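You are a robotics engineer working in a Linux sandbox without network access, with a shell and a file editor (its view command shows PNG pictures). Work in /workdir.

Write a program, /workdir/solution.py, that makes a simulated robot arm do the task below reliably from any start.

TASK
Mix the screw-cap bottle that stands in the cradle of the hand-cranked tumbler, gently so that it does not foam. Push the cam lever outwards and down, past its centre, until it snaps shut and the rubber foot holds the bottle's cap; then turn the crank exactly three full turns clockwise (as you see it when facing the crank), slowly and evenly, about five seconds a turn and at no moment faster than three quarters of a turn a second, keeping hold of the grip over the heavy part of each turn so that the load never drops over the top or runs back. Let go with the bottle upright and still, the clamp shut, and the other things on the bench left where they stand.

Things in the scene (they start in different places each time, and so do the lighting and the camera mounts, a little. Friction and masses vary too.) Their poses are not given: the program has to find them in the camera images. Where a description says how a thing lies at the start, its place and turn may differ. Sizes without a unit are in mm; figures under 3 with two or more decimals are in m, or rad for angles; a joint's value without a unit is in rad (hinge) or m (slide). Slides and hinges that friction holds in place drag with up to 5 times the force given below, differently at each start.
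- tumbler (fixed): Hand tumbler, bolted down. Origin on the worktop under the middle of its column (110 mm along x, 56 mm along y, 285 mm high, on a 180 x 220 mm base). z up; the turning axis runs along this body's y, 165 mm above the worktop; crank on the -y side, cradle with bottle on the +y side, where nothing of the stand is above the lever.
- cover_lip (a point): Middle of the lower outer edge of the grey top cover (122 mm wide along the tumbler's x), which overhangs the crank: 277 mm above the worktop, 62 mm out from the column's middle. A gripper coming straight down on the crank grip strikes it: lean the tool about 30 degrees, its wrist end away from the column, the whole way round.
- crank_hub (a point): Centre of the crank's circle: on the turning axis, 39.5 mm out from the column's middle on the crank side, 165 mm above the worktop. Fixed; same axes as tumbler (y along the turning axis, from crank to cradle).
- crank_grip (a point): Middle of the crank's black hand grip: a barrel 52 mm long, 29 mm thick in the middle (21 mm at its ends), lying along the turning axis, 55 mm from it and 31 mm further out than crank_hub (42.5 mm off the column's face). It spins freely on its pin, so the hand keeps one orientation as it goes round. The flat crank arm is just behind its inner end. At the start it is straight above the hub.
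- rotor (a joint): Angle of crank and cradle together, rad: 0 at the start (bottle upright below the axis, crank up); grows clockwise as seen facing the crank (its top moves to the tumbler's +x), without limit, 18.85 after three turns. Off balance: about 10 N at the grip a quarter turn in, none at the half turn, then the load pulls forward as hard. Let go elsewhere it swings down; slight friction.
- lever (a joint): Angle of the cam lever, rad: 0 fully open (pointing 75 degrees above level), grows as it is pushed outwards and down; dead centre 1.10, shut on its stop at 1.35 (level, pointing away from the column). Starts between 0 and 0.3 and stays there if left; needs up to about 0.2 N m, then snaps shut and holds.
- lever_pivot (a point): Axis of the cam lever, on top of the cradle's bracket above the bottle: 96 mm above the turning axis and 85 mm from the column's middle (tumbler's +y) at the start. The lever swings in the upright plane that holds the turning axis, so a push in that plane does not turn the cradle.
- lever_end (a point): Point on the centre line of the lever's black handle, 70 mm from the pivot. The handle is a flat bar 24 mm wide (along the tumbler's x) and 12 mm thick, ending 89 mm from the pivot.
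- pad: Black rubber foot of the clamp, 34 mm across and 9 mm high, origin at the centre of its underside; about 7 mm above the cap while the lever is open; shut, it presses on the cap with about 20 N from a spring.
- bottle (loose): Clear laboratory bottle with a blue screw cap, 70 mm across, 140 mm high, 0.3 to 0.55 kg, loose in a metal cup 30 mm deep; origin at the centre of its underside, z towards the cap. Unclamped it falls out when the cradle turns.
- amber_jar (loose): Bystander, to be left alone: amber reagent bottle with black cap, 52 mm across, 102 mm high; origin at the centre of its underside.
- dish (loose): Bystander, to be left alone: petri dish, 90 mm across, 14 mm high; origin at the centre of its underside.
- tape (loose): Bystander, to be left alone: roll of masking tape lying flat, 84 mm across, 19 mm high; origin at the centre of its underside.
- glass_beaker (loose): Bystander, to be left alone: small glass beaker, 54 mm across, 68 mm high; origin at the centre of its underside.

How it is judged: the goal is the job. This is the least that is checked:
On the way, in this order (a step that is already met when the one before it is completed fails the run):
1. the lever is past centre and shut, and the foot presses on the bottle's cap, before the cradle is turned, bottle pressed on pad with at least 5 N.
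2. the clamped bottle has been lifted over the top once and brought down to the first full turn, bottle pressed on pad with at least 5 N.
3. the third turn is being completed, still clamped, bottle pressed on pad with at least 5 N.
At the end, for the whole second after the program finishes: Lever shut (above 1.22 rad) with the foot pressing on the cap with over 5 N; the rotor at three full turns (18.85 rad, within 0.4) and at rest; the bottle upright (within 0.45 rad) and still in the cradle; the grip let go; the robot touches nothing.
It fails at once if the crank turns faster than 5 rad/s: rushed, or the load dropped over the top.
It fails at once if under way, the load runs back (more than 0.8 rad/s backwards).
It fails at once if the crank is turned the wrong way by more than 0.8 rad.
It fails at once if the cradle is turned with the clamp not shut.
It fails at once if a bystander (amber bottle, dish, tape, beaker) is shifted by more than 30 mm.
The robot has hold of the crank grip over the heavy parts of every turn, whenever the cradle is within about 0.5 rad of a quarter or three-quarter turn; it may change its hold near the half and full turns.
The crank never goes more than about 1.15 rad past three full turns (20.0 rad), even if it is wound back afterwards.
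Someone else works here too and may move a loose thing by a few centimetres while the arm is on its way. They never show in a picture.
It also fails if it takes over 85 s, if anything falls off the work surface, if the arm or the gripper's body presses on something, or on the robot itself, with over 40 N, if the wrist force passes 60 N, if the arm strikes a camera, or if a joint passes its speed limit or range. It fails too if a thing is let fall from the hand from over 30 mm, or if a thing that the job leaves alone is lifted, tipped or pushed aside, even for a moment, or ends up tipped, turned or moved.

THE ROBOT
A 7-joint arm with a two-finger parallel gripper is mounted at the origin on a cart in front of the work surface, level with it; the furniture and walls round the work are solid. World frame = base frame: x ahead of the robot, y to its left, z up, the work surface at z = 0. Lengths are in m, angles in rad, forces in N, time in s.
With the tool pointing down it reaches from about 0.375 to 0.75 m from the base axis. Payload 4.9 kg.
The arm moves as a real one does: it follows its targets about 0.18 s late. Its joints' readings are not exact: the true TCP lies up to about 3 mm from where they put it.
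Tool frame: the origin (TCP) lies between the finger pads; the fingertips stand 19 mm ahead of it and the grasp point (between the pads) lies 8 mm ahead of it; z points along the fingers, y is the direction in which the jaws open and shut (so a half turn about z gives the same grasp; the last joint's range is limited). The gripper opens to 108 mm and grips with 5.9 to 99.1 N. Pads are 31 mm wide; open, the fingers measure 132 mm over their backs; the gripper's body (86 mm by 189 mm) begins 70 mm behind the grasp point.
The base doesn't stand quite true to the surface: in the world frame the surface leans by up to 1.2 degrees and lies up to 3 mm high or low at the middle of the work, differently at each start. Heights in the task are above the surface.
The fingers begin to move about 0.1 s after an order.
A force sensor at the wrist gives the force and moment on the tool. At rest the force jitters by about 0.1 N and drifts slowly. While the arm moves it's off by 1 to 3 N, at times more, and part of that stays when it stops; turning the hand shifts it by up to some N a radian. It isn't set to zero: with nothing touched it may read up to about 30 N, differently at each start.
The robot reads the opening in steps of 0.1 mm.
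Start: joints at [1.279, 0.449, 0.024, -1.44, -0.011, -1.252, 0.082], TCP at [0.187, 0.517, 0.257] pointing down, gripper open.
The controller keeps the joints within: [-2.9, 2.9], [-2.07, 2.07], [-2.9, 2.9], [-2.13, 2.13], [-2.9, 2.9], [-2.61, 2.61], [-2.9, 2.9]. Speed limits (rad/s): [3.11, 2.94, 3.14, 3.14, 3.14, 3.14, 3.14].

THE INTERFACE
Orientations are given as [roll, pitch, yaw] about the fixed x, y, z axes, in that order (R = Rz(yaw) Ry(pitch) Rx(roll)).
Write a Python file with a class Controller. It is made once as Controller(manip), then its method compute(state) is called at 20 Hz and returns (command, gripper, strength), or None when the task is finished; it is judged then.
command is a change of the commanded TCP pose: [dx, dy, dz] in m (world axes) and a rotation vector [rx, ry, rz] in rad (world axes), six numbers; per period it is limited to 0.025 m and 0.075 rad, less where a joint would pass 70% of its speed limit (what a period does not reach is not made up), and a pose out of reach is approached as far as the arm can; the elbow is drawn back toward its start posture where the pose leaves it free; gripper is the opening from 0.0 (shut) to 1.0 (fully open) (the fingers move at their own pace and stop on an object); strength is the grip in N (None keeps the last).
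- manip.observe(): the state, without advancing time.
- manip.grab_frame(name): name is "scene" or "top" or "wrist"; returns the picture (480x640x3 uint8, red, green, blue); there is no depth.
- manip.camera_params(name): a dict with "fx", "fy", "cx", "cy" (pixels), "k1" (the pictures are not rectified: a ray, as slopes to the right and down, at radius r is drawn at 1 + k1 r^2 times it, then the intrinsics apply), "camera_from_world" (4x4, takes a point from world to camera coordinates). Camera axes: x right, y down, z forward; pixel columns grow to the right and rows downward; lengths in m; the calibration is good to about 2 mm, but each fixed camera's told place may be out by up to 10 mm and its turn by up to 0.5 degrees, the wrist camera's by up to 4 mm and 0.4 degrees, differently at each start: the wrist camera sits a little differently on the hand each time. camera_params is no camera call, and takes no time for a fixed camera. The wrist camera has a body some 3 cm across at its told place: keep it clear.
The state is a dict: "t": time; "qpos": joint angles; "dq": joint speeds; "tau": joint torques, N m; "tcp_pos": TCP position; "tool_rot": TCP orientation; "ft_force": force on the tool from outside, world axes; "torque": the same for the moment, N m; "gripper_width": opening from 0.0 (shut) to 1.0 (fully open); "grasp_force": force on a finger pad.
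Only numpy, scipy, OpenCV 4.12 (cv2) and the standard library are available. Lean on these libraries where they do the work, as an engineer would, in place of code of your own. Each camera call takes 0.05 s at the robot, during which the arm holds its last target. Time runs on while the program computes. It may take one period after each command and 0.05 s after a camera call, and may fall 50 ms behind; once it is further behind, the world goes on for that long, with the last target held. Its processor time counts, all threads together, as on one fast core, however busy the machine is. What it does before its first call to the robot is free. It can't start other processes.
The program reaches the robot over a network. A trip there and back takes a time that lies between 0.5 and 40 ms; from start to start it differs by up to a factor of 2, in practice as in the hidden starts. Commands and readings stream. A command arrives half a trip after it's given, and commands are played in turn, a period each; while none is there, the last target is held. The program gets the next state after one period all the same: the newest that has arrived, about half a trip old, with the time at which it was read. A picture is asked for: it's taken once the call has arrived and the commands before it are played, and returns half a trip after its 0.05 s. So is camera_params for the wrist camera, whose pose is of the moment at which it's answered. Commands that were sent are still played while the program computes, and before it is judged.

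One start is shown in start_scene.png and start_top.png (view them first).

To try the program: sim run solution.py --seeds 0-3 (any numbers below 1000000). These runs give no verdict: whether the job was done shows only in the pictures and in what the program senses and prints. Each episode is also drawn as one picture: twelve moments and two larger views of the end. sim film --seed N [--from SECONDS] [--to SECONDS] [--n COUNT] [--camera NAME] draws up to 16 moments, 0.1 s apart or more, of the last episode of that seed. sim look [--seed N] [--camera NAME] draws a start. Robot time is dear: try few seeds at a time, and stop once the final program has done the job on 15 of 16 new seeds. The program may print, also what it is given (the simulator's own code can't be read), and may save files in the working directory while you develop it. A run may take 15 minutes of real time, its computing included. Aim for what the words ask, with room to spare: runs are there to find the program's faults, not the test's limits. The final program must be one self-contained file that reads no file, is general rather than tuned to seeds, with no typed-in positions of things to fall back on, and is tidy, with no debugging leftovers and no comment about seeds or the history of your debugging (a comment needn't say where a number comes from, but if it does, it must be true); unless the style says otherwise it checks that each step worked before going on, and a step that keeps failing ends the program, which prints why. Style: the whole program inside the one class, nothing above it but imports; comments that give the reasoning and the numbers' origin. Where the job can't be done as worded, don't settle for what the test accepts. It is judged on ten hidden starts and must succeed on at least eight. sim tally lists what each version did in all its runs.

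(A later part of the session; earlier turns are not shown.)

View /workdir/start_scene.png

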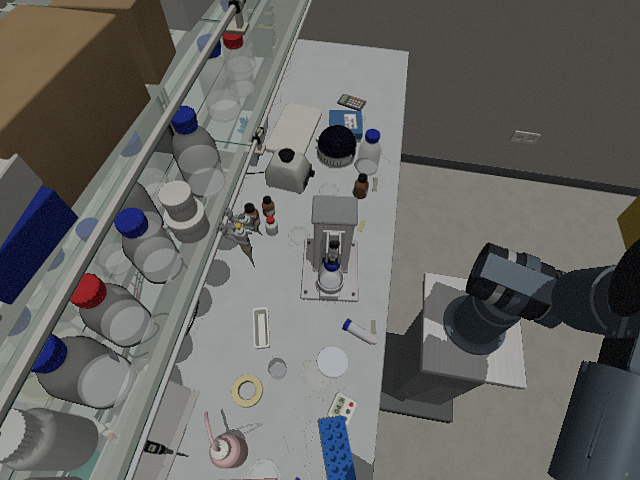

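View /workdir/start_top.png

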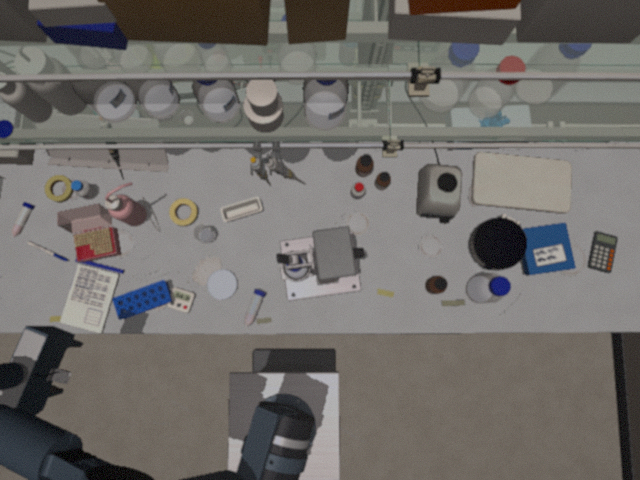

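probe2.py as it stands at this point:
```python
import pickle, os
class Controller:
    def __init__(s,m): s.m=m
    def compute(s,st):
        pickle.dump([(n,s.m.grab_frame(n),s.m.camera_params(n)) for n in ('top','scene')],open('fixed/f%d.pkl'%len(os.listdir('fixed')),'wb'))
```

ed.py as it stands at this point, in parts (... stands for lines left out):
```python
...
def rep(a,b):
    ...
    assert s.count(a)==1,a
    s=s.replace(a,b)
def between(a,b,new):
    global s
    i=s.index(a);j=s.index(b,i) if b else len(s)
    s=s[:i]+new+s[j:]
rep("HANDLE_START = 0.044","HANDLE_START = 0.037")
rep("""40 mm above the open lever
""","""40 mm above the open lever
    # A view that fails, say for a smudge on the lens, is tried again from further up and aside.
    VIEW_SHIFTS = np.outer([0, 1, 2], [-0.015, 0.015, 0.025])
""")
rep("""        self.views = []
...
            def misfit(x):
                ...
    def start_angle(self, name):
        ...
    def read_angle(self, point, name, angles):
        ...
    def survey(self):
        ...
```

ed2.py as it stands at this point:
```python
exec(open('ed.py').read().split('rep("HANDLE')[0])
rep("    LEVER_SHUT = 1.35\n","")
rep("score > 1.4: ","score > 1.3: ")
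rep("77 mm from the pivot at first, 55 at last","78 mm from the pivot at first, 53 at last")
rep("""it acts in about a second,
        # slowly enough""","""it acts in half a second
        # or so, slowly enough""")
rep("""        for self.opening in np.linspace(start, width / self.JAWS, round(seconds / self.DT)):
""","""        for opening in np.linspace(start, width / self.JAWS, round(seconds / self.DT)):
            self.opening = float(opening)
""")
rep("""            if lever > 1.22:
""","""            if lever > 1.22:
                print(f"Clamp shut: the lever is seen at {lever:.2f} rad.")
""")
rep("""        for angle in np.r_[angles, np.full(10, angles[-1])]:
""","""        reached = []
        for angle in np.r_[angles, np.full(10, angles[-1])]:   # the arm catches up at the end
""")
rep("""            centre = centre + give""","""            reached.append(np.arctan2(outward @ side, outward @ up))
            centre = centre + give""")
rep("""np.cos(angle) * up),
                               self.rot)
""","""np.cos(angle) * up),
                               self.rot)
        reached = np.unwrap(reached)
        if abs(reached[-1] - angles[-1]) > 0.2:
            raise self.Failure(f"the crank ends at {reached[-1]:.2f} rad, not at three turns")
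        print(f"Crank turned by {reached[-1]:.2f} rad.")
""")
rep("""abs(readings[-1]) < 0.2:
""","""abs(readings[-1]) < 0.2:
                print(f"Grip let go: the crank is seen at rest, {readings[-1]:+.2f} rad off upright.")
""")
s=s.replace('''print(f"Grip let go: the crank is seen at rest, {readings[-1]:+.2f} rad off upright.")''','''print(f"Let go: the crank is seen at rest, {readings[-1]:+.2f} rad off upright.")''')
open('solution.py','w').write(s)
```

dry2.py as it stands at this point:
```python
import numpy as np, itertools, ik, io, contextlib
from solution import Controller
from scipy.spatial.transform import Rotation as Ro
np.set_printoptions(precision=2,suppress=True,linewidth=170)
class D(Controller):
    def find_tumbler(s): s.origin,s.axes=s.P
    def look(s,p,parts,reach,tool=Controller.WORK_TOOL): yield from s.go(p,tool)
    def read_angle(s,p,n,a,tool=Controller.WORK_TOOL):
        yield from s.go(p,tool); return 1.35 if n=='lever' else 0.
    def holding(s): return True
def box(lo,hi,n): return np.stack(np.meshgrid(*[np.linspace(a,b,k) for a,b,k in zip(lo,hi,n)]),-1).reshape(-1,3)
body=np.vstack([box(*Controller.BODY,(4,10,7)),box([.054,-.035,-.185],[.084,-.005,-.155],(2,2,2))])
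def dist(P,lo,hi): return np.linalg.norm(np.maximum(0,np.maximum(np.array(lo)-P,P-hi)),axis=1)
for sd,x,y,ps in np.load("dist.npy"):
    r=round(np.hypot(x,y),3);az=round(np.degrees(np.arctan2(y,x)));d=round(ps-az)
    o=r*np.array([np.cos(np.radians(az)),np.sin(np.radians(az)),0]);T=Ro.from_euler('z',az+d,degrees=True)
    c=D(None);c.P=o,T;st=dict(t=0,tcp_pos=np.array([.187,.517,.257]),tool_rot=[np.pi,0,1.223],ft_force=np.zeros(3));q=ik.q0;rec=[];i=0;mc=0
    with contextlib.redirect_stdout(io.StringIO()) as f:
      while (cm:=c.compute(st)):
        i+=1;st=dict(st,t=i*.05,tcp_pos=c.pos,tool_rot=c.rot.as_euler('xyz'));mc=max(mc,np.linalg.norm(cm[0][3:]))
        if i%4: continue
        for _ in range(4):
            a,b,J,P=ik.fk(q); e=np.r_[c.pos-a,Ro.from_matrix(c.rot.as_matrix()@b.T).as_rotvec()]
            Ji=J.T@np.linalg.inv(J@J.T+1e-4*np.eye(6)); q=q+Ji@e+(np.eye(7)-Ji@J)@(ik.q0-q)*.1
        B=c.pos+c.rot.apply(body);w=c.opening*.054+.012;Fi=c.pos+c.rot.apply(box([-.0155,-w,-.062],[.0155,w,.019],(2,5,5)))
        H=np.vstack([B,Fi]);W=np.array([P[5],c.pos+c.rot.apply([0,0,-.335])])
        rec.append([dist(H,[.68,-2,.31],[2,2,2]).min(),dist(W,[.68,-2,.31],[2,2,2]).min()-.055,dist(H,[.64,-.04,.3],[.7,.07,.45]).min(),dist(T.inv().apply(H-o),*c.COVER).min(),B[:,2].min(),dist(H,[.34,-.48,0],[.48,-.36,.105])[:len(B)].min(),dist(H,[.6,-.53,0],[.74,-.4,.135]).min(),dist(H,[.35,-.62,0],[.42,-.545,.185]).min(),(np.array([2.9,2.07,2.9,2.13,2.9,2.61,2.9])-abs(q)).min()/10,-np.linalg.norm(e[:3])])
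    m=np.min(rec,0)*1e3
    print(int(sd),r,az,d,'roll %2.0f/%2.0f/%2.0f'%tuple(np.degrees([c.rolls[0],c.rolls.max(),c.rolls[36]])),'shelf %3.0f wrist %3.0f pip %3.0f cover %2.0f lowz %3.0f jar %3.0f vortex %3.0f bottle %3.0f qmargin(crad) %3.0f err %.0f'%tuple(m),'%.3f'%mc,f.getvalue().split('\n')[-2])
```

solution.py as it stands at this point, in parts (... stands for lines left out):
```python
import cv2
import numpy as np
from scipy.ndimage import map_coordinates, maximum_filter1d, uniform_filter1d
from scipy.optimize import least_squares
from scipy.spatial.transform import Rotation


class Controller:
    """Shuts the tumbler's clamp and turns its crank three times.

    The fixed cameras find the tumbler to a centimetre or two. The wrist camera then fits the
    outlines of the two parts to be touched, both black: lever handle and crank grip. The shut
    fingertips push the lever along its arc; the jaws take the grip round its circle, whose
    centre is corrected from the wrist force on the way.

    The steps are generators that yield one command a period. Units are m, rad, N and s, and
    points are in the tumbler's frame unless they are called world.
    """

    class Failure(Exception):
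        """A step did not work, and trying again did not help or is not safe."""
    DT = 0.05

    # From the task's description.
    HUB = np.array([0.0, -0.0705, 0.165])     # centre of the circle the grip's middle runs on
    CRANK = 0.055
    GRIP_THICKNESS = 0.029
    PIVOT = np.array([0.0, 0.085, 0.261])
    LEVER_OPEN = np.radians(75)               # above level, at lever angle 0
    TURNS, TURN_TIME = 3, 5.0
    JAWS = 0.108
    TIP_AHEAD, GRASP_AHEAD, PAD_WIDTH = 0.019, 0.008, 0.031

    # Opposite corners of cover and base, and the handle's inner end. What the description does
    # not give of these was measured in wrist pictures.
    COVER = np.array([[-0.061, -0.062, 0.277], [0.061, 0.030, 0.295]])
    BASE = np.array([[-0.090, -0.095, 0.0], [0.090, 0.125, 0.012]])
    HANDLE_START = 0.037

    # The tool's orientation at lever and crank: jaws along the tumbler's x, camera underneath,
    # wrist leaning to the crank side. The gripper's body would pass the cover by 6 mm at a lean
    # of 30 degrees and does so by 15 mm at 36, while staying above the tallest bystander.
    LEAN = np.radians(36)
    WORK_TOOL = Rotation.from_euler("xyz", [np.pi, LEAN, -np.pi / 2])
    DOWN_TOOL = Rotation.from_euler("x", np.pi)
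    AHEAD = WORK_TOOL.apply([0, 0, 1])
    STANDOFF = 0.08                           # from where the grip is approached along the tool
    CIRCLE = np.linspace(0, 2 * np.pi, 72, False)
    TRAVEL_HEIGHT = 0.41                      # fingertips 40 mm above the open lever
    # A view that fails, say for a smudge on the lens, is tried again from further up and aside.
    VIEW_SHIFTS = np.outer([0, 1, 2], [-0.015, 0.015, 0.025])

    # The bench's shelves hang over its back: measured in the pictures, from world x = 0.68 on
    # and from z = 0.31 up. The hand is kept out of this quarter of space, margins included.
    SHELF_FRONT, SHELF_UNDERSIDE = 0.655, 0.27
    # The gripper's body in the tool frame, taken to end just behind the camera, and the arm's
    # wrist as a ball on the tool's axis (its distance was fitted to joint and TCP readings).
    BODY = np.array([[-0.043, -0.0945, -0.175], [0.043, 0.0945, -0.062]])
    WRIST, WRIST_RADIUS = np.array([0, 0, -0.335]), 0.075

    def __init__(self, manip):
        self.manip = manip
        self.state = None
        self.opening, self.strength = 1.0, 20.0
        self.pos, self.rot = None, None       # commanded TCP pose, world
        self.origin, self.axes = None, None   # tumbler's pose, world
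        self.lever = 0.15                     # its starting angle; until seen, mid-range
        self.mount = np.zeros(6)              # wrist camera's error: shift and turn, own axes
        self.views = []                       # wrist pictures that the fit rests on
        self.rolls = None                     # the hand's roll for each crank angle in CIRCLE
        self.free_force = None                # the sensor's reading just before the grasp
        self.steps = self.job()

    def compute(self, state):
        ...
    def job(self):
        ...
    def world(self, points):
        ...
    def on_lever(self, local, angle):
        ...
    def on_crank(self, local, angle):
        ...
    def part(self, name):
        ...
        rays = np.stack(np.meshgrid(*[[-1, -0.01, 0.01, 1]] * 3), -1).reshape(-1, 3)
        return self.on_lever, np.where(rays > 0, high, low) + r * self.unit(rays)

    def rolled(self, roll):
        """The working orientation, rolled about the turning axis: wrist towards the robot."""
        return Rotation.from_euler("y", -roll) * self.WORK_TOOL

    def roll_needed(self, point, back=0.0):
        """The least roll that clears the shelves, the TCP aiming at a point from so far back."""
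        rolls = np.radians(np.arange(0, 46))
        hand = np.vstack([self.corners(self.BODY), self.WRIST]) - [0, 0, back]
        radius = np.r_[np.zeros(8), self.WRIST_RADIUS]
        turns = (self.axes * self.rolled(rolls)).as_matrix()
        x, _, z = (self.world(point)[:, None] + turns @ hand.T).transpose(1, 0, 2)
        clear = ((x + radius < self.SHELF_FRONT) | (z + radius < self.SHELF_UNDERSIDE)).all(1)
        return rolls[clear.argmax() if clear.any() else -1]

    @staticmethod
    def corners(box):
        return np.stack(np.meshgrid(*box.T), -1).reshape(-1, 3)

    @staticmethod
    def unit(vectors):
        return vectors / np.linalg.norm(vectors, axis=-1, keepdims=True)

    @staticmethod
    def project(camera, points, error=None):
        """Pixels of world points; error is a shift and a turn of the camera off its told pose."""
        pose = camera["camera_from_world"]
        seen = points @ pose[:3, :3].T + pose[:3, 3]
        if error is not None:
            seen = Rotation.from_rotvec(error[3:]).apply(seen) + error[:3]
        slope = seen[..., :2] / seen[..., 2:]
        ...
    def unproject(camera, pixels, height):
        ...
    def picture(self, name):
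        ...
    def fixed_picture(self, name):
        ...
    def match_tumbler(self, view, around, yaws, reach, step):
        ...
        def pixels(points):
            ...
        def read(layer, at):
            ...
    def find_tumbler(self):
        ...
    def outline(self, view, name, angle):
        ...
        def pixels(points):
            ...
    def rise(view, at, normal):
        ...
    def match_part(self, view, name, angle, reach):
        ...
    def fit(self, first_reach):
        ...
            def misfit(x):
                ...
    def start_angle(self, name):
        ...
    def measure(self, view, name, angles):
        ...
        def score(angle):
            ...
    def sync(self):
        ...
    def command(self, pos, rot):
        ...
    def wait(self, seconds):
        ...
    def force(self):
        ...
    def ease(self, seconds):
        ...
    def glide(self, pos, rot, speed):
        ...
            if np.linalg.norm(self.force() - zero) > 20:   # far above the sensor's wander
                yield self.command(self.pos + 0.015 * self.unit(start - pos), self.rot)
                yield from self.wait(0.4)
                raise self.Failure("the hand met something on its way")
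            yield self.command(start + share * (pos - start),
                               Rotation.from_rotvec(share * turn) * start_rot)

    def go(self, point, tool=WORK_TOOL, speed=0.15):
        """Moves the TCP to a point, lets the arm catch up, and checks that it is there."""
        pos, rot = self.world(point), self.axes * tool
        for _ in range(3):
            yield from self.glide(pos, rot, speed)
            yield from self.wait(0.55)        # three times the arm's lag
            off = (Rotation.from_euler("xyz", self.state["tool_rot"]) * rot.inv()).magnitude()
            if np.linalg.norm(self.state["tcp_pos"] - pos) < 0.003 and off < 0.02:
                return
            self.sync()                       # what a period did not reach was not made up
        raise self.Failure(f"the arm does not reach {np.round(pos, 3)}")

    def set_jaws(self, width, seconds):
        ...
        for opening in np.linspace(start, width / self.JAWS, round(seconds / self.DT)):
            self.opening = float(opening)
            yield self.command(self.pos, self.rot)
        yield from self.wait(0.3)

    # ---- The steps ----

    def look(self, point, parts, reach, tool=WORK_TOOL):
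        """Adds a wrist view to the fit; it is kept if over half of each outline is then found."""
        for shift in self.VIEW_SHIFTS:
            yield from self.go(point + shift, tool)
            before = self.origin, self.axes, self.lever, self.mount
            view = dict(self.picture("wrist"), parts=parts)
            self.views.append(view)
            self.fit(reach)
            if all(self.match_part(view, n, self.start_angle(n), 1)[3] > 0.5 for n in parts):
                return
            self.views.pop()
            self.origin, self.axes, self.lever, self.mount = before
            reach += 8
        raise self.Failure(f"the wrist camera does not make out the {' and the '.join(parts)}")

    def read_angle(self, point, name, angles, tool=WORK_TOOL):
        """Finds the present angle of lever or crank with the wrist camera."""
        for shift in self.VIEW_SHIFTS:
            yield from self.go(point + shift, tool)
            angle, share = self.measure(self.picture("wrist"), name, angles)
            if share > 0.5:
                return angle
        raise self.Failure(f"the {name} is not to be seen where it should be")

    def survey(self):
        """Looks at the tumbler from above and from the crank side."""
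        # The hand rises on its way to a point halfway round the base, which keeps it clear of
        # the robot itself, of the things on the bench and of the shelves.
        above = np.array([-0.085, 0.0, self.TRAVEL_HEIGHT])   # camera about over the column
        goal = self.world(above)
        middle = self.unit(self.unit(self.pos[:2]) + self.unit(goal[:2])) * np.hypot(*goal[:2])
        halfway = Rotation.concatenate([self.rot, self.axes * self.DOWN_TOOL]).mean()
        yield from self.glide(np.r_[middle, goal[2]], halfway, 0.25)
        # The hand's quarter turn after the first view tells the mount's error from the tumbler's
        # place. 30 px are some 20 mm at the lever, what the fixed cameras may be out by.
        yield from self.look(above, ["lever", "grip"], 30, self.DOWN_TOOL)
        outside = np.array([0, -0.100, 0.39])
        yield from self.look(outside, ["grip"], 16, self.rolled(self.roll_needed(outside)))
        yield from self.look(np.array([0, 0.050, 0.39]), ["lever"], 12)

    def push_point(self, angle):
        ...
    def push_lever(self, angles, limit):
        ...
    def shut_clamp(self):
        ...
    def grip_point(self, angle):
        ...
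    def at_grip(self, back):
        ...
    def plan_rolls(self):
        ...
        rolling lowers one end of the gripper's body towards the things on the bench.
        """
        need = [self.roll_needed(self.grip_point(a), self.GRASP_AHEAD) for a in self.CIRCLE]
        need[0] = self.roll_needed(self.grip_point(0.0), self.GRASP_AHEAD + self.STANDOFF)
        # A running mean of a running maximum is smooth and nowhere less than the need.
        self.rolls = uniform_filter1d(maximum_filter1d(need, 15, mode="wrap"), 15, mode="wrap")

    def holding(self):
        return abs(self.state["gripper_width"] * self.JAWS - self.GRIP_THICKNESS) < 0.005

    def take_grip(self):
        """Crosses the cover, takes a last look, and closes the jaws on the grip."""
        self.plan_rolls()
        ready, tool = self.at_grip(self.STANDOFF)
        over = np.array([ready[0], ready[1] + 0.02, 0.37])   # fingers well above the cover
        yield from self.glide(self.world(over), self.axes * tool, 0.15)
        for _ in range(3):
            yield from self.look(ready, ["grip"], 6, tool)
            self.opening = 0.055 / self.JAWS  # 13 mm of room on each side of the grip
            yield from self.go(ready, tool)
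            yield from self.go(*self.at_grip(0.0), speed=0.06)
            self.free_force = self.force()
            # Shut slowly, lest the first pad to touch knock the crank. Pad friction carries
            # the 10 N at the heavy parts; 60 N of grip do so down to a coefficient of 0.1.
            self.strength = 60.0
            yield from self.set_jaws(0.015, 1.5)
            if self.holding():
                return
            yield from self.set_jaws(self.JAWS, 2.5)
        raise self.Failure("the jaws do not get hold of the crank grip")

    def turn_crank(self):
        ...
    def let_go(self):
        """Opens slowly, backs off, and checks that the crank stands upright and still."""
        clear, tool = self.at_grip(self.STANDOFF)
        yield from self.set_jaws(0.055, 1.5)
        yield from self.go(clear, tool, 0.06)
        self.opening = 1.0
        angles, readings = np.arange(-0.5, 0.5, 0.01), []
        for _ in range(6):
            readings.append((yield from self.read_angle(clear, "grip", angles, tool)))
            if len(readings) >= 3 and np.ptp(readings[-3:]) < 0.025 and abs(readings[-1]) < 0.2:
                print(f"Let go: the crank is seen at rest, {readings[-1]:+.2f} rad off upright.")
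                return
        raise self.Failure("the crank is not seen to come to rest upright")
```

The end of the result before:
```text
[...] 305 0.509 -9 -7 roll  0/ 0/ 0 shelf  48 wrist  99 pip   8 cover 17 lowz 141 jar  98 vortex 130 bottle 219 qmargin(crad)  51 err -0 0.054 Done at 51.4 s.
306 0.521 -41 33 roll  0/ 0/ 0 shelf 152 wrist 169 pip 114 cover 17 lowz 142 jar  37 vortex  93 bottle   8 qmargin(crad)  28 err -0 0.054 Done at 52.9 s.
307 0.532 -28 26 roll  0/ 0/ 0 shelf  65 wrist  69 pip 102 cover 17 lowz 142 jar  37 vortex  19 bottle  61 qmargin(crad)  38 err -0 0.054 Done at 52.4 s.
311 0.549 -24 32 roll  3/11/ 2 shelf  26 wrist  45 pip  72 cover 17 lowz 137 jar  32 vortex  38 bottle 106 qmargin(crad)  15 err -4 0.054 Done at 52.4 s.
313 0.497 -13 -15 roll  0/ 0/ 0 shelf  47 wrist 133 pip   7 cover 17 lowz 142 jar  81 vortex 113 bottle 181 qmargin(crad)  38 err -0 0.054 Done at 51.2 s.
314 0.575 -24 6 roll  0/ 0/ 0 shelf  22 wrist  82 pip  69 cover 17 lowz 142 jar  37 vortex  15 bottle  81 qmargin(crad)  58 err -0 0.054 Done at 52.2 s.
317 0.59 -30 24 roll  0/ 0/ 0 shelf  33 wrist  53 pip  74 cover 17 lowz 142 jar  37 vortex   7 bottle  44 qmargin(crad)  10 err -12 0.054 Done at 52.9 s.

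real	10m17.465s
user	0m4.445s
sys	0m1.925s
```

```bash
cd /workdir; S="204 214 233 242 243 249 276 278 284 290 299 305"; for s in $S; do sim run probe2.py --seeds $s >/dev/null; done; python3 - <<E
import pickle,numpy as np
from solution import Controller
out=[];old=np.load('dist.npy')
for i,s in enumerate("$S".split()):
    f={n:(a,c) for n,a,c in pickle.load(open(f'fixed/f{20+i}.pkl','rb'))}
    class M:
        grab_frame=lambda _,n:f[n][0]
        camera_params=lambda _,n:f[n][1]
    c=Controller(M());c.find_tumbler();out.append([int(s),*c.origin[:2],c.axes.as_euler('xyz',True)[2]]);print(np.round(out[-1],3).tolist(),old[old[:,0]==int(s)].round(3).tolist())
np.save('ext.npy',out)
E
sed 's/dist.npy/ext.npy/' dry2.py > dry3.py; python3 dry3.py
```

```text
[204.0, 0.491, -0.077, -26.0] [[204.0, 0.495, -0.076, -26.0]]
[214.0, 0.541, -0.288, 14.0] [[214.0, 0.542, -0.284, 12.0]]
[233.0, 0.53, -0.284, -2.0] [[233.0, 0.532, -0.278, -2.0]]
[242.0, 0.503, -0.141, -44.0] [[242.0, 0.514, -0.134, -38.0]]
[243.0, 0.504, -0.078, 26.0] [[243.0, 0.508, -0.071, 22.0]]
[249.0, 0.551, -0.135, -14.0] [[249.0, 0.556, -0.123, -12.0]]
[276.0, 0.513, -0.249, 14.0] [[276.0, 0.514, -0.251, 14.0]]
[278.0, 0.459, -0.382, 0.0] [[278.0, 0.458, -0.379, -6.0]]
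[284.0, 0.412, -0.383, 0.0] [[284.0, 0.414, -0.37, -2.0]]
[290.0, 0.396, -0.354, -54.0] [[290.0, 0.396, -0.345, -56.0]]
[299.0, 0.516, -0.369, -2.0] [[299.0, 0.513, -0.372, -2.0]]
[305.0, 0.503, -0.08, -16.0] [[305.0, 0.503, -0.078, -16.0]]
204 0.497 -9 -17 roll  0/ 0/ 0 shelf  43 wrist 127 pip   3 cover 17 lowz 142 jar 102 vortex 136 bottle 214 qmargin(crad)  35 err -0 0.054 Done at 51.2 s.
214 0.613 -28 42 roll 38/45/19 shelf  25 wrist  27 pip  38 cover 16 lowz  98 jar   6 vortex  14 bottle  51 qmargin(crad)  12 err -46 0.054 Done at 53.2 s.
233 0.601 -28 26 roll  4/13/ 2 shelf  32 wrist  61 pip  66 cover 17 lowz 137 jar  32 vortex   9 bottle  69 qmargin(crad)  14 err -49 0.054 Done at 52.9 s.
242 0.523 -16 -28 roll  0/ 0/ 0 shelf  12 wrist 126 pip  18 cover 17 lowz 141 jar  51 vortex 115 bottle 169 qmargin(crad)  28 err -0 0.054 Done at 51.6 s.
243 0.51 -9 35 roll 30/41/21 shelf  26 wrist  30 pip  45 cover 17 lowz  97 jar  76 vortex 110 bottle 215 qmargin(crad)  55 err -0 0.054 Done at 51.7 s.
249 0.568 -14 0 roll  4/12/ 0 shelf   3 wrist  58 pip   0 cover 17 lowz 141 jar  89 vortex  81 bottle 177 qmargin(crad)  65 err -0 0.054 Done at 51.9 s.
276 0.57 -26 40 roll 14/24/ 9 shelf  24 wrist  43 pip  76 cover 17 lowz 119 jar  14 vortex  24 bottle  75 qmargin(crad) -32 err -55 0.054 Done at 52.8 s.
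278 0.597 -40 40 roll  0/ 0/ 0 shelf  68 wrist -55 pip  35 cover 17 lowz 141 jar  61 vortex  23 bottle   0 qmargin(crad) -8291 err -1668 0.054 Done at 53.5 s.
284 0.563 -43 43 roll  0/ 0/ 0 shelf  94 wrist 120 pip  59 cover 17 lowz 142 jar  61 vortex  57 bottle   0 qmargin(crad) -10 err -212 0.054 Done at 53.5 s.
290 0.531 -42 -12 roll  0/ 0/ 0 shelf 116 wrist 192 pip 153 cover 17 lowz 142 jar  48 vortex 175 bottle   0 qmargin(crad)  51 err -0 0.054 Done at 52.6 s.
299 0.634 -36 34 roll  0/ 1/ 0 shelf  25 wrist -55 pip  24 cover 17 lowz 141 jar  53 vortex   7 bottle   2 qmargin(crad) -13108 err -1590 0.054 Done at 53.6 s.
305 0.51 -9 -7 roll  0/ 0/ 0 shelf  47 wrist  99 pip   7 cover 17 lowz 141 jar  98 vortex 130 bottle 219 qmargin(crad)  51 err -0 0.054 Done at 51.4 s.
```

```bash
cd /workdir; cat > ed4.py <<'E'
exec(open('ed.py').read().split('rep("HANDLE')[0])
between("    # The tool's orientation at lever","    WORK_TOOL =","""    # The tool's orientation at lever and crank: jaws along the tumbler's x, camera underneath,
    # wrist leaning to the crank side. At this lean the gripper's body passes 13 mm from the
    # cover, and 40 mm above the tallest bystander wherever that stands, if the hand is not rolled.
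    LEAN = np.radians(32)
""")
rep("    AHEAD = WORK_TOOL.apply([0, 0, 1])\n","")
rep("STANDOFF = 0.08 ","STANDOFF = 0.06 ")
between("    # The bench's shelves","    def __init__",'''    # Furniture to keep the hand from, as world boxes measured in the fixed cameras' pictures:
    # the shelves over the back of the bench, and the pipettes that hang from their rail.
    FURNITURE = np.array([[[0.675, -2.0, 0.30], [2.0, 2.0, 2.0]],
                          [[0.635, -0.035, 0.20], [0.70, 0.06, 0.45]]])
    # The gripper's body in the tool frame, taken to end just behind the camera.
    BODY = np.array([[-0.043, -0.0945, -0.175], [0.043, 0.0945, -0.062]])
    # Fitted to joint and TCP readings: the wrist's place in the tool frame and the shoulder's in
    # the world. They are 0.825 apart when the arm is straight, and are kept short of that.
    WRIST, SHOULDER, REACH = np.array([0, 0, -0.335]), np.array([0, 0, 0.293]), 0.80
    WRIST_RADIUS = 0.075

''')
between("    def roll_needed","    @staticmethod\n    def corners",'''    def roll_needed(self, point, back=0.0):
        """The least roll that leaves 20 mm to the furniture and to the end of the arm's reach.

        The TCP aims at the point from so far back. If no roll leaves that much, the best is taken.
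        """
        rolls = np.radians(np.arange(0, 46))
        body = np.stack(np.meshgrid(*np.linspace(*self.BODY, 5).T), -1).reshape(-1, 3)
        hand = np.vstack([body, self.WRIST]) - [0, 0, back]
        turns = (self.axes * self.rolled(rolls)).as_matrix()
        at = self.world(point) + hand @ turns.transpose(0, 2, 1)
        gap = np.min([np.maximum(low - at, at - high).max(2) for low, high in self.FURNITURE], 0)
        gap[:, -1] -= self.WRIST_RADIUS
        spare = self.REACH - np.linalg.norm(at[:, -1] - self.SHOULDER, axis=1)
        return rolls[np.minimum(np.minimum(gap.min(1), spare), 0.02).argmax()]

    def aim(self, point, back, roll=None):
        """TCP and tool orientation that aim at a point from so far back."""
        tool = self.rolled(self.roll_needed(point, back) if roll is None else roll)
        return point - tool.apply([0, 0, back]), tool

''')
rep("def go(self, point, tool=WORK_TOOL, speed=0.15)","def go(self, point, tool, speed=0.15)")
rep("def look(self, point, parts, reach, tool=WORK_TOOL)","def look(self, point, tool, parts, reach)")
rep("def read_angle(self, point, name, angles, tool=WORK_TOOL)","def read_angle(self, point, tool, name, angles)")
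between("        yield from self.look(above","    def holding",'''        yield from self.look(above, self.DOWN_TOOL, ["lever", "grip"], 30)
        # With the fingers high over the cover, the camera under them looks down on the grip.
        yield from self.look(*self.aim(np.array([0, 0.07, 0.22]), 0.18), ["grip"], 16)
        yield from self.look(*self.aim(self.on_lever([0, 0.066, 0.012], 0.0), 0.075), ["lever"], 12)

    def tip_point(self, angle, roll):
        """Where the middle of the shut fingertips is as they just touch the handle's upper face."""
        face = self.on_lever([0, 0, 1], angle) - self.PIVOT
        half = np.array([self.PAD_WIDTH / 2, self.TIP_THICKNESS, 0])
        above = 0.006 + half @ np.abs(self.rolled(roll).inv().apply(face))
        # Rolled, the tips touch with one finger's corner, which is brought to the handle's middle:
        # a push beside it would turn the cradle. Pushing 66 mm out keeps both edges on the handle.
        aside = self.TIP_THICKNESS * np.cos(roll) * min(roll / 0.2, 1)
        return self.on_lever([aside, 0.066, above], angle)

    def push_lever(self, angles, roll, limit):
        """Follows the lever's arc; gives up and returns False once the force passes the limit."""
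        zero = self.force()
        for angle in angles:
            if np.linalg.norm(self.force() - zero) > limit:
                return False
            point, _ = self.aim(self.tip_point(angle, roll), self.TIP_AHEAD, roll)
            yield self.command(self.world(point), self.rot)
        yield from self.wait(0.3)
        return True

    def shut_clamp(self):
        """Pushes the lever down its arc and onto its stop, then checks by eye that it is shut."""
        lever = self.lever
        roll = max(self.roll_needed(self.tip_point(angle, 0.2), self.TIP_AHEAD)
                   for angle in np.linspace(0, self.LEVER_SHUT, 10))
        for _ in range(3):
            start = lever - 0.2               # 14 mm behind the handle
            tip = self.tip_point(start, roll)
            yield from self.go(*self.aim(tip, self.TIP_AHEAD + 0.04, roll))
            yield from self.set_jaws(0.0, 0.8)
            yield from self.go(*self.aim(tip, self.TIP_AHEAD, roll), speed=0.06)
            # The lever needs about 3 N. Dead centre is at 1.10 and the stop at 1.35; as friction
            # may hold it between the two, the fingers go on at 4 mm/s until they feel the stop.
            if (yield from self.push_lever(start + self.ease(3.5) * (1.24 - start), roll, 15)):
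                yield from self.push_lever(np.arange(1.24, 1.48, 0.06 * self.DT), roll, 4)
            yield from self.glide(self.pos - self.rot.apply([0, 0, 0.03]), self.rot, 0.06)
            self.opening = 1.0
            # Seen from a slant, a lever short of its stop shows clearly out of place.
            view = self.aim(self.on_lever([0, 0.057, 0], self.LEVER_SHUT), 0.12, roll)
            lever = yield from self.read_angle(*view, "lever", np.arange(0, 1.5, 0.02))
            if lever > 1.22:
                print(f"Clamp shut: the lever is seen at {lever:.2f} rad.")
                return
        raise self.Failure(f"the lever does not shut: it stands at {lever:.2f} rad")

    def grip_point(self, angle):
        # 4 mm outwards of the grip's middle, for room from the crank arm and the cover.
        return self.on_crank([0, -0.004, 0], angle)

    def at_grip(self, back):
        """TCP and tool orientation at the upright crank's grip, or so far back from it."""
        return self.aim(self.grip_point(0.0), self.GRASP_AHEAD + back, self.rolls[0])

    def plan_rolls(self):
        """Plans the hand's roll round the circle; the grip spins freely, so any roll will do.

        It is no more than shelves and reach ask for, since rolling lowers one end of the
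        gripper's body towards the things on the bench.
        """
        need = [self.roll_needed(self.grip_point(a), self.GRASP_AHEAD) for a in self.CIRCLE]
        need[0] = max(need[0],
                      self.roll_needed(self.grip_point(0.0), self.GRASP_AHEAD + self.STANDOFF))
        # A running mean of a running maximum is smooth and nowhere less than the need.
        self.rolls = uniform_filter1d(maximum_filter1d(need, 15, mode="wrap"), 15, mode="wrap")

''')
between("        over = np.array([ready[0]","        yield from self.glide(self.world(over)","""        over = ready + [0, 0.015, 0.06]       # the fingers come over the cover's lip, not across it
""")
rep('self.look(ready, ["grip"], 6, tool)','self.look(ready, tool, ["grip"], 6)')
rep('self.read_angle(clear, "grip", angles, tool)','self.read_angle(clear, tool, "grip", angles)')
rep("    TURNS, TURN","    LEVER_SHUT = 1.35\n    TURNS, TURN")
rep("""    HANDLE_START = 0.037
""","""    HANDLE_START = 0.037
    TIP_THICKNESS = 0.009
""")
between("    # Opposite corners of cover","    COVER =","""    # Opposite corners of cover and base, the handle's inner end, and one fingertip's thickness.
    # What the description does not give of these was measured in wrist pictures.
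""")
rep("""    centre is corrected from the wrist force on the way.
""","""    centre is corrected from the wrist force on the way. Where the shelves are close or the
    reach is long, the hand is rolled about the tumbler's turning axis, towards the robot.
""")
open('solution.py','w').write(s)
d=open('dry2.py').read()
d=d.replace("def look(s,p,parts,reach,tool=Controller.WORK_TOOL)","def look(s,p,tool,parts,reach)").replace("def read_angle(s,p,n,a,tool=Controller.WORK_TOOL)","def read_angle(s,p,tool,n,a)")
d=d.replace("    def holding","    def push_lever(s,a,r,l):\n        s.lr=r; s.pushed=1; return (yield from super().push_lever(a[a<1.37],r,l))\n    pushed=0\n    def holding")
d=d.replace("'%.3f'%mc,","'leverroll %.0f open %.0f cradle %.0f'%(np.degrees(c.lr),1e3*min(lv),1e3*min(cr)),").replace("rec=[];","rec=[];lv=[];cr=[];")
d=d.replace("        rec.append(","        Hl=T.inv().apply(H-o);cr.append(dist(Hl,[-.03,.03,.1],[.03,.10,.279]).min())\n        if not c.pushed: lv.append(min(np.linalg.norm(Hl-c.on_lever([x,r_,0],.15),axis=1).min()-.006 for x in (-.01,0,.01) for r_ in (.05,.07,.085)))\n        rec.append(")
d=d.replace("[.64,-.04,.3],[.7,.07,.45]","[.635,-.035,.2],[.7,.06,.45]").replace('np.load("dist.npy")','np.load(__import__("sys").argv[1])')
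open('dry2.py','w').write(d)
E
python3 ed4.py; awk 'length>100' solution.py; python3 dry2.py ext.npy
```

```text
204 0.497 -9 -17 roll  0/ 0/ 0 shelf  66 wrist 148 pip  21 cover 13 lowz 147 jar 113 vortex 140 bottle 222 qmargin(crad)  35 err -0 leverroll 20 open 15 cradle 21 Done at 48.2 s.
214 0.613 -28 42 roll 39/45/23 shelf  28 wrist  30 pip  34 cover  3 lowz  98 jar   1 vortex  20 bottle  43 qmargin(crad)  43 err -0 leverroll 0 open 16 cradle 25 Done at 50.0 s.
233 0.601 -28 26 roll 10/12/ 2 shelf  31 wrist  61 pip  62 cover 13 lowz 141 jar  36 vortex  15 bottle  78 qmargin(crad)  57 err -0 leverroll 0 open 16 cradle 24 Done at 49.7 s.
242 0.523 -16 -28 roll  0/ 0/ 0 shelf  26 wrist 158 pip   6 cover 13 lowz 147 jar  55 vortex 117 bottle 178 qmargin(crad)  29 err -0 leverroll 18 open 15 cradle 19 Done at 48.6 s.
243 0.51 -9 35 roll 28/39/19 shelf  32 wrist  23 pip  43 cover  7 lowz 103 jar  85 vortex 121 bottle 225 qmargin(crad)  59 err -0 leverroll 0 open 16 cradle 24 Done at 48.6 s.
249 0.568 -14 0 roll  4/12/ 1 shelf  26 wrist  75 pip  14 cover  6 lowz 145 jar  95 vortex  89 bottle 186 qmargin(crad)  28 err -0 leverroll 40 open 14 cradle 17 Done at 49.4 s.
276 0.57 -26 40 roll 20/28/10 shelf  33 wrist  48 pip  72 cover 12 lowz 121 jar  16 vortex  27 bottle  82 qmargin(crad)  50 err -0 leverroll 0 open 16 cradle 25 Done at 49.6 s.
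278 0.597 -40 40 roll 25/25/12 shelf  68 wrist 102 pip  32 cover 11 lowz 124 jar  44 vortex  56 bottle   0 qmargin(crad)  49 err -0 leverroll 0 open 16 cradle 25 Done at 50.4 s.
284 0.563 -43 43 roll 19/19/ 3 shelf  94 wrist 129 pip  54 cover 13 lowz 140 jar  58 vortex  75 bottle   0 qmargin(crad)  49 err -0 leverroll 0 open 16 cradle 23 Done at 50.3 s.
290 0.531 -42 -12 roll  0/ 0/ 0 shelf 112 wrist 192 pip 148 cover 13 lowz 147 jar  52 vortex 181 bottle   0 qmargin(crad)  51 err -0 leverroll 0 open 16 cradle 24 Done at 49.6 s.
299 0.634 -36 34 roll 27/27/17 shelf  44 wrist  76 pip  24 cover 12 lowz 115 jar  28 vortex  14 bottle   0 qmargin(crad)  46 err -0 leverroll 0 open 16 cradle 24 Done at 50.4 s.
305 0.51 -9 -7 roll  0/ 0/ 0 shelf  63 wrist  94 pip  22 cover 13 lowz 147 jar 109 vortex 136 bottle 227 qmargin(crad)  48 err -0 leverroll 17 open 15 cradle 17 Done at 48.2 s.
```

```bash
cd /workdir; python3 - <<'E'
d=open('dry2.py').read()
d+="\n    if len(__import__('sys').argv)>2: print('    at t: pip %.1f cover %.1f bottle %.1f'%tuple((np.argmin(rec,0)[[2,3,7]]+1)*.2))\n"
open('dry2.py','w').write(d)
import pickle,numpy as np,cv2
from solution import Controller as C
T=[]
for i in (27,28,29,30):
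    f=pickle.load(open(f'fixed/f{i}.pkl','rb'));row=[]
    for n,im,cam in f:
        x,y=C.project(cam,np.array([[.42,-.52,.1]]))[0].astype(int)
        a=cv2.resize(im[...,::-1],None,fx=3,fy=3,interpolation=cv2.INTER_CUBIC)
        for z in (0,.17,.185):
            t=np.linspace(0,6.3,20);r=.04 if z==0 else .025
            cv2.polylines(a,[np.int32(C.project(cam,np.c_[.385+r*np.cos(t),-.58+r*np.sin(t),0*t+z])*3+1)],1,(0,255,0))
        row.append(a[3*y-200:3*y+200,3*x-240:3*x+240])
    T.append(np.vstack(row))
cv2.imwrite('a.png',np.hstack(T))
E
python3 dry2.py ext.npy v | cut -c1-110
```

View /workdir/a.png

```text
204 0.497 -9 -17 roll  0/ 0/ 0 shelf  66 wrist 148 pip  21 cover 13 lowz 147 jar 113 vortex 140 bottle 222 qma
    at t: pip 17.4 cover 31.8 bottle 38.0
214 0.613 -28 42 roll 39/45/23 shelf  28 wrist  30 pip  34 cover  3 lowz  98 jar   1 vortex  20 bottle  43 qma
    at t: pip 2.8 cover 21.8 bottle 30.6
233 0.601 -28 26 roll 10/12/ 2 shelf  31 wrist  61 pip  62 cover 13 lowz 141 jar  36 vortex  15 bottle  78 qma
    at t: pip 2.6 cover 31.8 bottle 30.0
242 0.523 -16 -28 roll  0/ 0/ 0 shelf  26 wrist 158 pip   6 cover 13 lowz 147 jar  55 vortex 117 bottle 178 qm
    at t: pip 17.8 cover 32.2 bottle 38.4
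243 0.51 -9 35 roll 28/39/19 shelf  32 wrist  23 pip  43 cover  7 lowz 103 jar  85 vortex 121 bottle 225 qmarg
    at t: pip 11.2 cover 20.4 bottle 29.4
249 0.568 -14 0 roll  4/12/ 1 shelf  26 wrist  75 pip  14 cover  6 lowz 145 jar  95 vortex  89 bottle 186 qmar
    at t: pip 19.4 cover 20.8 bottle 30.0
276 0.57 -26 40 roll 20/28/10 shelf  33 wrist  48 pip  72 cover 12 lowz 121 jar  16 vortex  27 bottle  82 qmar
    at t: pip 2.6 cover 21.4 bottle 29.8
278 0.597 -40 40 roll 25/25/12 shelf  68 wrist 102 pip  32 cover 11 lowz 124 jar  44 vortex  56 bottle   0 qma
    at t: pip 2.2 cover 22.2 bottle 29.8
284 0.563 -43 43 roll 19/19/ 3 shelf  94 wrist 129 pip  54 cover 13 lowz 140 jar  58 vortex  75 bottle   0 qma
    at t: pip 2.2 cover 32.4 bottle 30.0
290 0.531 -42 -12 roll  0/ 0/ 0 shelf 112 wrist 192 pip 148 cover 13 lowz 147 jar  52 vortex 181 bottle   0 qm
    at t: pip 2.0 cover 41.8 bottle 29.0
299 0.634 -36 34 roll 27/27/17 shelf  44 wrist  76 pip  24 cover 12 lowz 115 jar  28 vortex  14 bottle   0 qma
    at t: pip 2.8 cover 22.2 bottle 30.2
305 0.51 -9 -7 roll  0/ 0/ 0 shelf  63 wrist  94 pip  22 cover 13 lowz 147 jar 109 vortex 136 bottle 227 qmarg
    at t: pip 17.4 cover 26.6 bottle 38.6
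```

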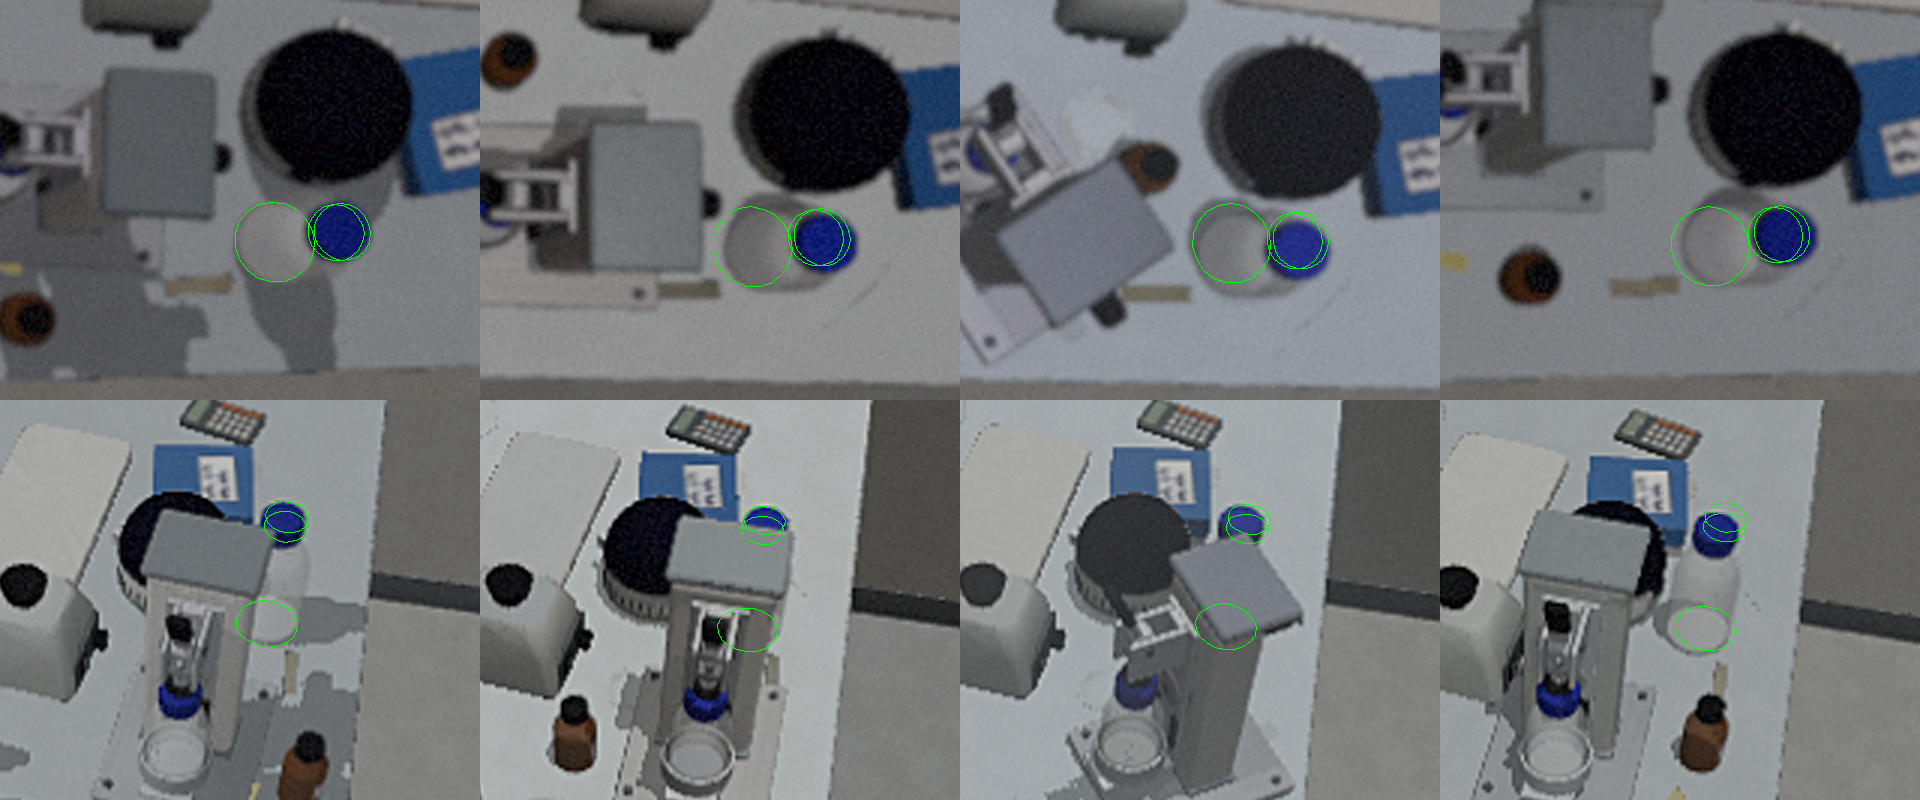

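```bash
cd /workdir; cat > ed5.py <<'E'
exec(open('ed.py').read().split('rep("HANDLE')[0])
rep("import map_coordinates, maximum_filter1d, uniform_filter1d","import map_coordinates")
between("    # Furniture to keep","    # The gripper's body in the tool",'''    # The room's fixtures that reach up to the hand's height, as world boxes measured in the fixed
    # cameras' pictures: the shelves, the pipettes hanging from their rail, and a tall bottle.
    FIXTURES = np.array([[[0.675, -2.0, 0.30], [2.0, 2.0, 2.0]],
                         [[0.635, -0.035, 0.20], [0.70, 0.06, 0.45]],
                         [[0.355, -0.61, 0.0], [0.41, -0.555, 0.18]]])
''')
rep("    CIRCLE = np.linspace(0, 2 * np.pi, 72, False)\n","    CIRCLE = np.linspace(0, 2 * np.pi, 72, False)\n    ROLLS = np.radians(np.arange(46))         # the rolls to choose from, a degree apart\n")
between("    def roll_needed","    def aim",'''    def roll_costs(self, point, back):
        """How bad each of ROLLS is, with the TCP aiming at a point from so far back.

        What is lacking of 20 mm to each fixture and to the end of the arm's reach counts squared.
        The roll counts a little too, as it lowers one end of the gripper's body to the bench.
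        """
        body = np.stack(np.meshgrid(*np.linspace(*self.BODY, 5).T), -1).reshape(-1, 3)
        hand = np.vstack([body, self.WRIST]) - [0, 0, back]
        radius = np.r_[np.zeros(len(body)), self.WRIST_RADIUS]
        turns = (self.axes * self.rolled(self.ROLLS)).as_matrix()
        at = self.world(point) + hand @ turns.transpose(0, 2, 1)
        gaps = [(np.maximum(low - at, at - high).max(2) - radius).min(1)
                for low, high in self.FIXTURES]
        gaps.append(self.REACH - np.linalg.norm(at[:, -1] - self.SHOULDER, axis=1))
        return (np.maximum(1 - np.array(gaps) / 0.02, 0) ** 2).sum(0) + 0.05 * self.ROLLS

''')
rep("""        tool = self.rolled(self.roll_needed(point, back) if roll is None else roll)
""","""        if roll is None:
            roll = self.ROLLS[self.roll_costs(point, back).argmin()]
        tool = self.rolled(roll)
""")
rep('aim at a point from so far back."""\n        if roll','aim at a point from so far back; best roll if none given."""\n        if roll')
s=s.replace('"""TCP and tool orientation that aim at a point from so far back; best roll if none given."""','"""TCP and tool aiming at a point from so far back, with the given or the best roll."""')
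between("        roll = max(self.roll_needed","        for _ in range(3):\n            start = lever","""        costs = [self.roll_costs(self.tip_point(angle, 0.2), self.TIP_AHEAD + back)
                 for angle in np.linspace(0, self.LEVER_SHUT, 6) for back in (0, 0.04, 0.08)]
        roll = self.ROLLS[np.max(costs, 0).argmin()]   # one roll for approach, push and retreat
""")
rep("self.LEVER_SHUT), 0.12, roll)","self.LEVER_SHUT), 0.135, roll)")
between("    def plan_rolls","    def holding",'''    def plan_rolls(self):
        """Plans the hand's roll round the circle; the grip spins freely, so any roll will do.

        To be smooth it is a constant plus one wave a turn: the best such on a 2 degree grid.
        """
        costs = np.array([self.roll_costs(self.grip_point(a), self.GRASP_AHEAD)
                          for a in self.CIRCLE])
        # The roll at the top also has to serve for the way in and out.
        costs[0] += 10 * self.roll_costs(self.grip_point(0.0), self.GRASP_AHEAD + self.STANDOFF)
        terms = np.mgrid[-10:41:2, -10:25:2, -10:25:2].reshape(3, -1).T
        waves = np.array([np.ones_like(self.CIRCLE), np.sin(self.CIRCLE), np.cos(self.CIRCLE)])
        plans = np.clip(terms @ waves, 0, len(self.ROLLS) - 1)
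        total = costs[np.arange(len(self.CIRCLE)), np.rint(plans).astype(int)].sum(1)
        self.rolls = np.radians(plans[total.argmin()])

''')
between("        over = ready +","        yield from self.glide(self.world(over)","""        # Past the cover's lip before coming down; higher if a roll has lowered one open finger.
        over = np.array([ready[0], -0.095, 0.345 + 0.04 * np.sin(self.rolls[0])])
""")
open('solution.py','w').write(s)
d=open('dry2.py').read().replace("[.35,-.62,0],[.42,-.545,.185]","[.355,-.61,0],[.41,-.555,.18]");open('dry2.py','w').write(d)
E
python3 ed5.py; awk 'length>100' solution.py; python3 dry2.py ext.npy;  python3 dry2.py dist.npy > dry.txt; echo; grep -vc Done dry.txt; awk '{for(i=1;i<=NF;i++){if(($i=="shelf"||$i=="wrist"||$i=="pip"||$i=="jar"||$i=="vortex"||$i=="bottle"||$i=="cover"||$i=="open"||$i=="cradle")&&$(i+1)<12||$i=="qmargin(crad)"&&$(i+1)<15||$i=="err"&&$(i+1)<-1||$i=="lowz"&&$(i+1)<120){print;break}}}' dry.txt
```

```text
204 0.497 -9 -17 roll  0/ 0/ 0 shelf  66 wrist 149 pip  21 cover 13 lowz 147 jar 113 vortex 140 bottle 235 qmargin(crad)  35 err -0 leverroll 20 open 15 cradle 21 Done at 48.4 s.
214 0.613 -28 42 roll 32/45/20 shelf  28 wrist  56 pip  34 cover 13 lowz 100 jar   5 vortex  20 bottle  65 qmargin(crad)  51 err -0 leverroll 13 open 15 cradle 22 Done at 50.2 s.
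233 0.601 -28 26 roll 10/15/ 0 shelf  32 wrist  39 pip  62 cover 13 lowz 147 jar  42 vortex  12 bottle  92 qmargin(crad)  55 err -0 leverroll 4 open 15 cradle 23 Done at 49.9 s.
242 0.523 -16 -28 roll  0/ 0/ 0 shelf  26 wrist 158 pip   6 cover 13 lowz 147 jar  54 vortex 117 bottle 191 qmargin(crad)  29 err -0 leverroll 18 open 15 cradle 20 Done at 48.7 s.
243 0.51 -9 35 roll 16/40/16 shelf  29 wrist   9 pip  43 cover 13 lowz 105 jar  88 vortex 123 bottle 245 qmargin(crad)  59 err -0 leverroll 0 open 16 cradle 24 Done at 48.7 s.
249 0.568 -14 0 roll  0/12/ 0 shelf  26 wrist  53 pip  18 cover 13 lowz 147 jar  95 vortex  86 bottle 200 qmargin(crad)  30 err -0 leverroll 39 open 14 cradle 16 Done at 49.5 s.
276 0.57 -26 40 roll 18/29/ 0 shelf  31 wrist  11 pip  72 cover 13 lowz 139 jar  35 vortex  23 bottle 103 qmargin(crad)  50 err -0 leverroll 3 open 15 cradle 25 Done at 49.8 s.
278 0.597 -40 40 roll 24/26/ 4 shelf  68 wrist 102 pip  32 cover 13 lowz 139 jar  56 vortex  42 bottle   3 qmargin(crad)  49 err -0 leverroll 9 open 15 cradle 24 Done at 50.6 s.
284 0.563 -43 43 roll 18/19/ 0 shelf  94 wrist 129 pip  54 cover 13 lowz 147 jar  63 vortex  67 bottle   3 qmargin(crad)  48 err -0 leverroll 2 open 15 cradle 24 Done at 50.5 s.
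290 0.531 -42 -12 roll  0/20/ 4 shelf 112 wrist 192 pip 148 cover 13 lowz 129 jar  53 vortex 181 bottle  23 qmargin(crad)  49 err -0 leverroll 0 open 16 cradle 24 Done at 49.7 s.
299 0.634 -36 34 roll 26/31/10 shelf  44 wrist  78 pip  24 cover 13 lowz 126 jar  38 vortex  14 bottle   8 qmargin(crad)  57 err -0 leverroll 13 open 15 cradle 19 Done at 50.8 s.
305 0.51 -9 -7 roll  0/ 0/ 0 shelf  63 wrist  95 pip  20 cover 13 lowz 147 jar 109 vortex 136 bottle 240 qmargin(crad)  50 err -0 leverroll 16 open 15 cradle 19 Done at 48.3 s.

0
214 0.612 -28 40 roll 32/45/16 shelf  32 wrist  50 pip  37 cover 13 lowz 106 jar  11 vortex  20 bottle  69 qmargin(crad)  52 err -0 leverroll 12 open 15 cradle 23 Done at 50.2 s.
242 0.531 -15 -23 roll  0/ 0/ 0 shelf  31 wrist 145 pip   8 cover 13 lowz 147 jar  65 vortex  97 bottle 188 qmargin(crad)  36 err -0 leverroll 23 open 14 cradle 17 Done at 48.8 s.
243 0.513 -8 30 roll 12/36/12 shelf  27 wrist  11 pip  37 cover 13 lowz 112 jar 101 vortex 129 bottle 257 qmargin(crad)  61 err -0 leverroll 0 open 16 cradle 24 Done at 48.6 s.
274 0.528 -23 41 roll  6/19/ 0 shelf  28 wrist   8 pip 100 cover 13 lowz 147 jar  42 vortex  67 bottle 135 qmargin(crad)  47 err -0 leverroll 0 open 16 cradle 24 Done at 49.3 s.
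276 0.572 -26 40 roll 18/30/ 0 shelf  32 wrist   9 pip  70 cover 13 lowz 137 jar  33 vortex  22 bottle 103 qmargin(crad)  51 err -0 leverroll 3 open 15 cradle 25 Done at 49.8 s.
278 0.595 -40 34 roll 16/18/ 0 shelf  79 wrist 111 pip  41 cover 13 lowz 145 jar  57 vortex  50 bottle   9 qmargin(crad)  52 err -0 leverroll 6 open 15 cradle 22 Done at 50.4 s.
299 0.634 -36 34 roll 26/31/10 shelf  44 wrist  78 pip  24 cover 13 lowz 126 jar  38 vortex  14 bottle   8 qmargin(crad)  57 err -0 leverroll 13 open 15 cradle 19 Done at 50.8 s.
```

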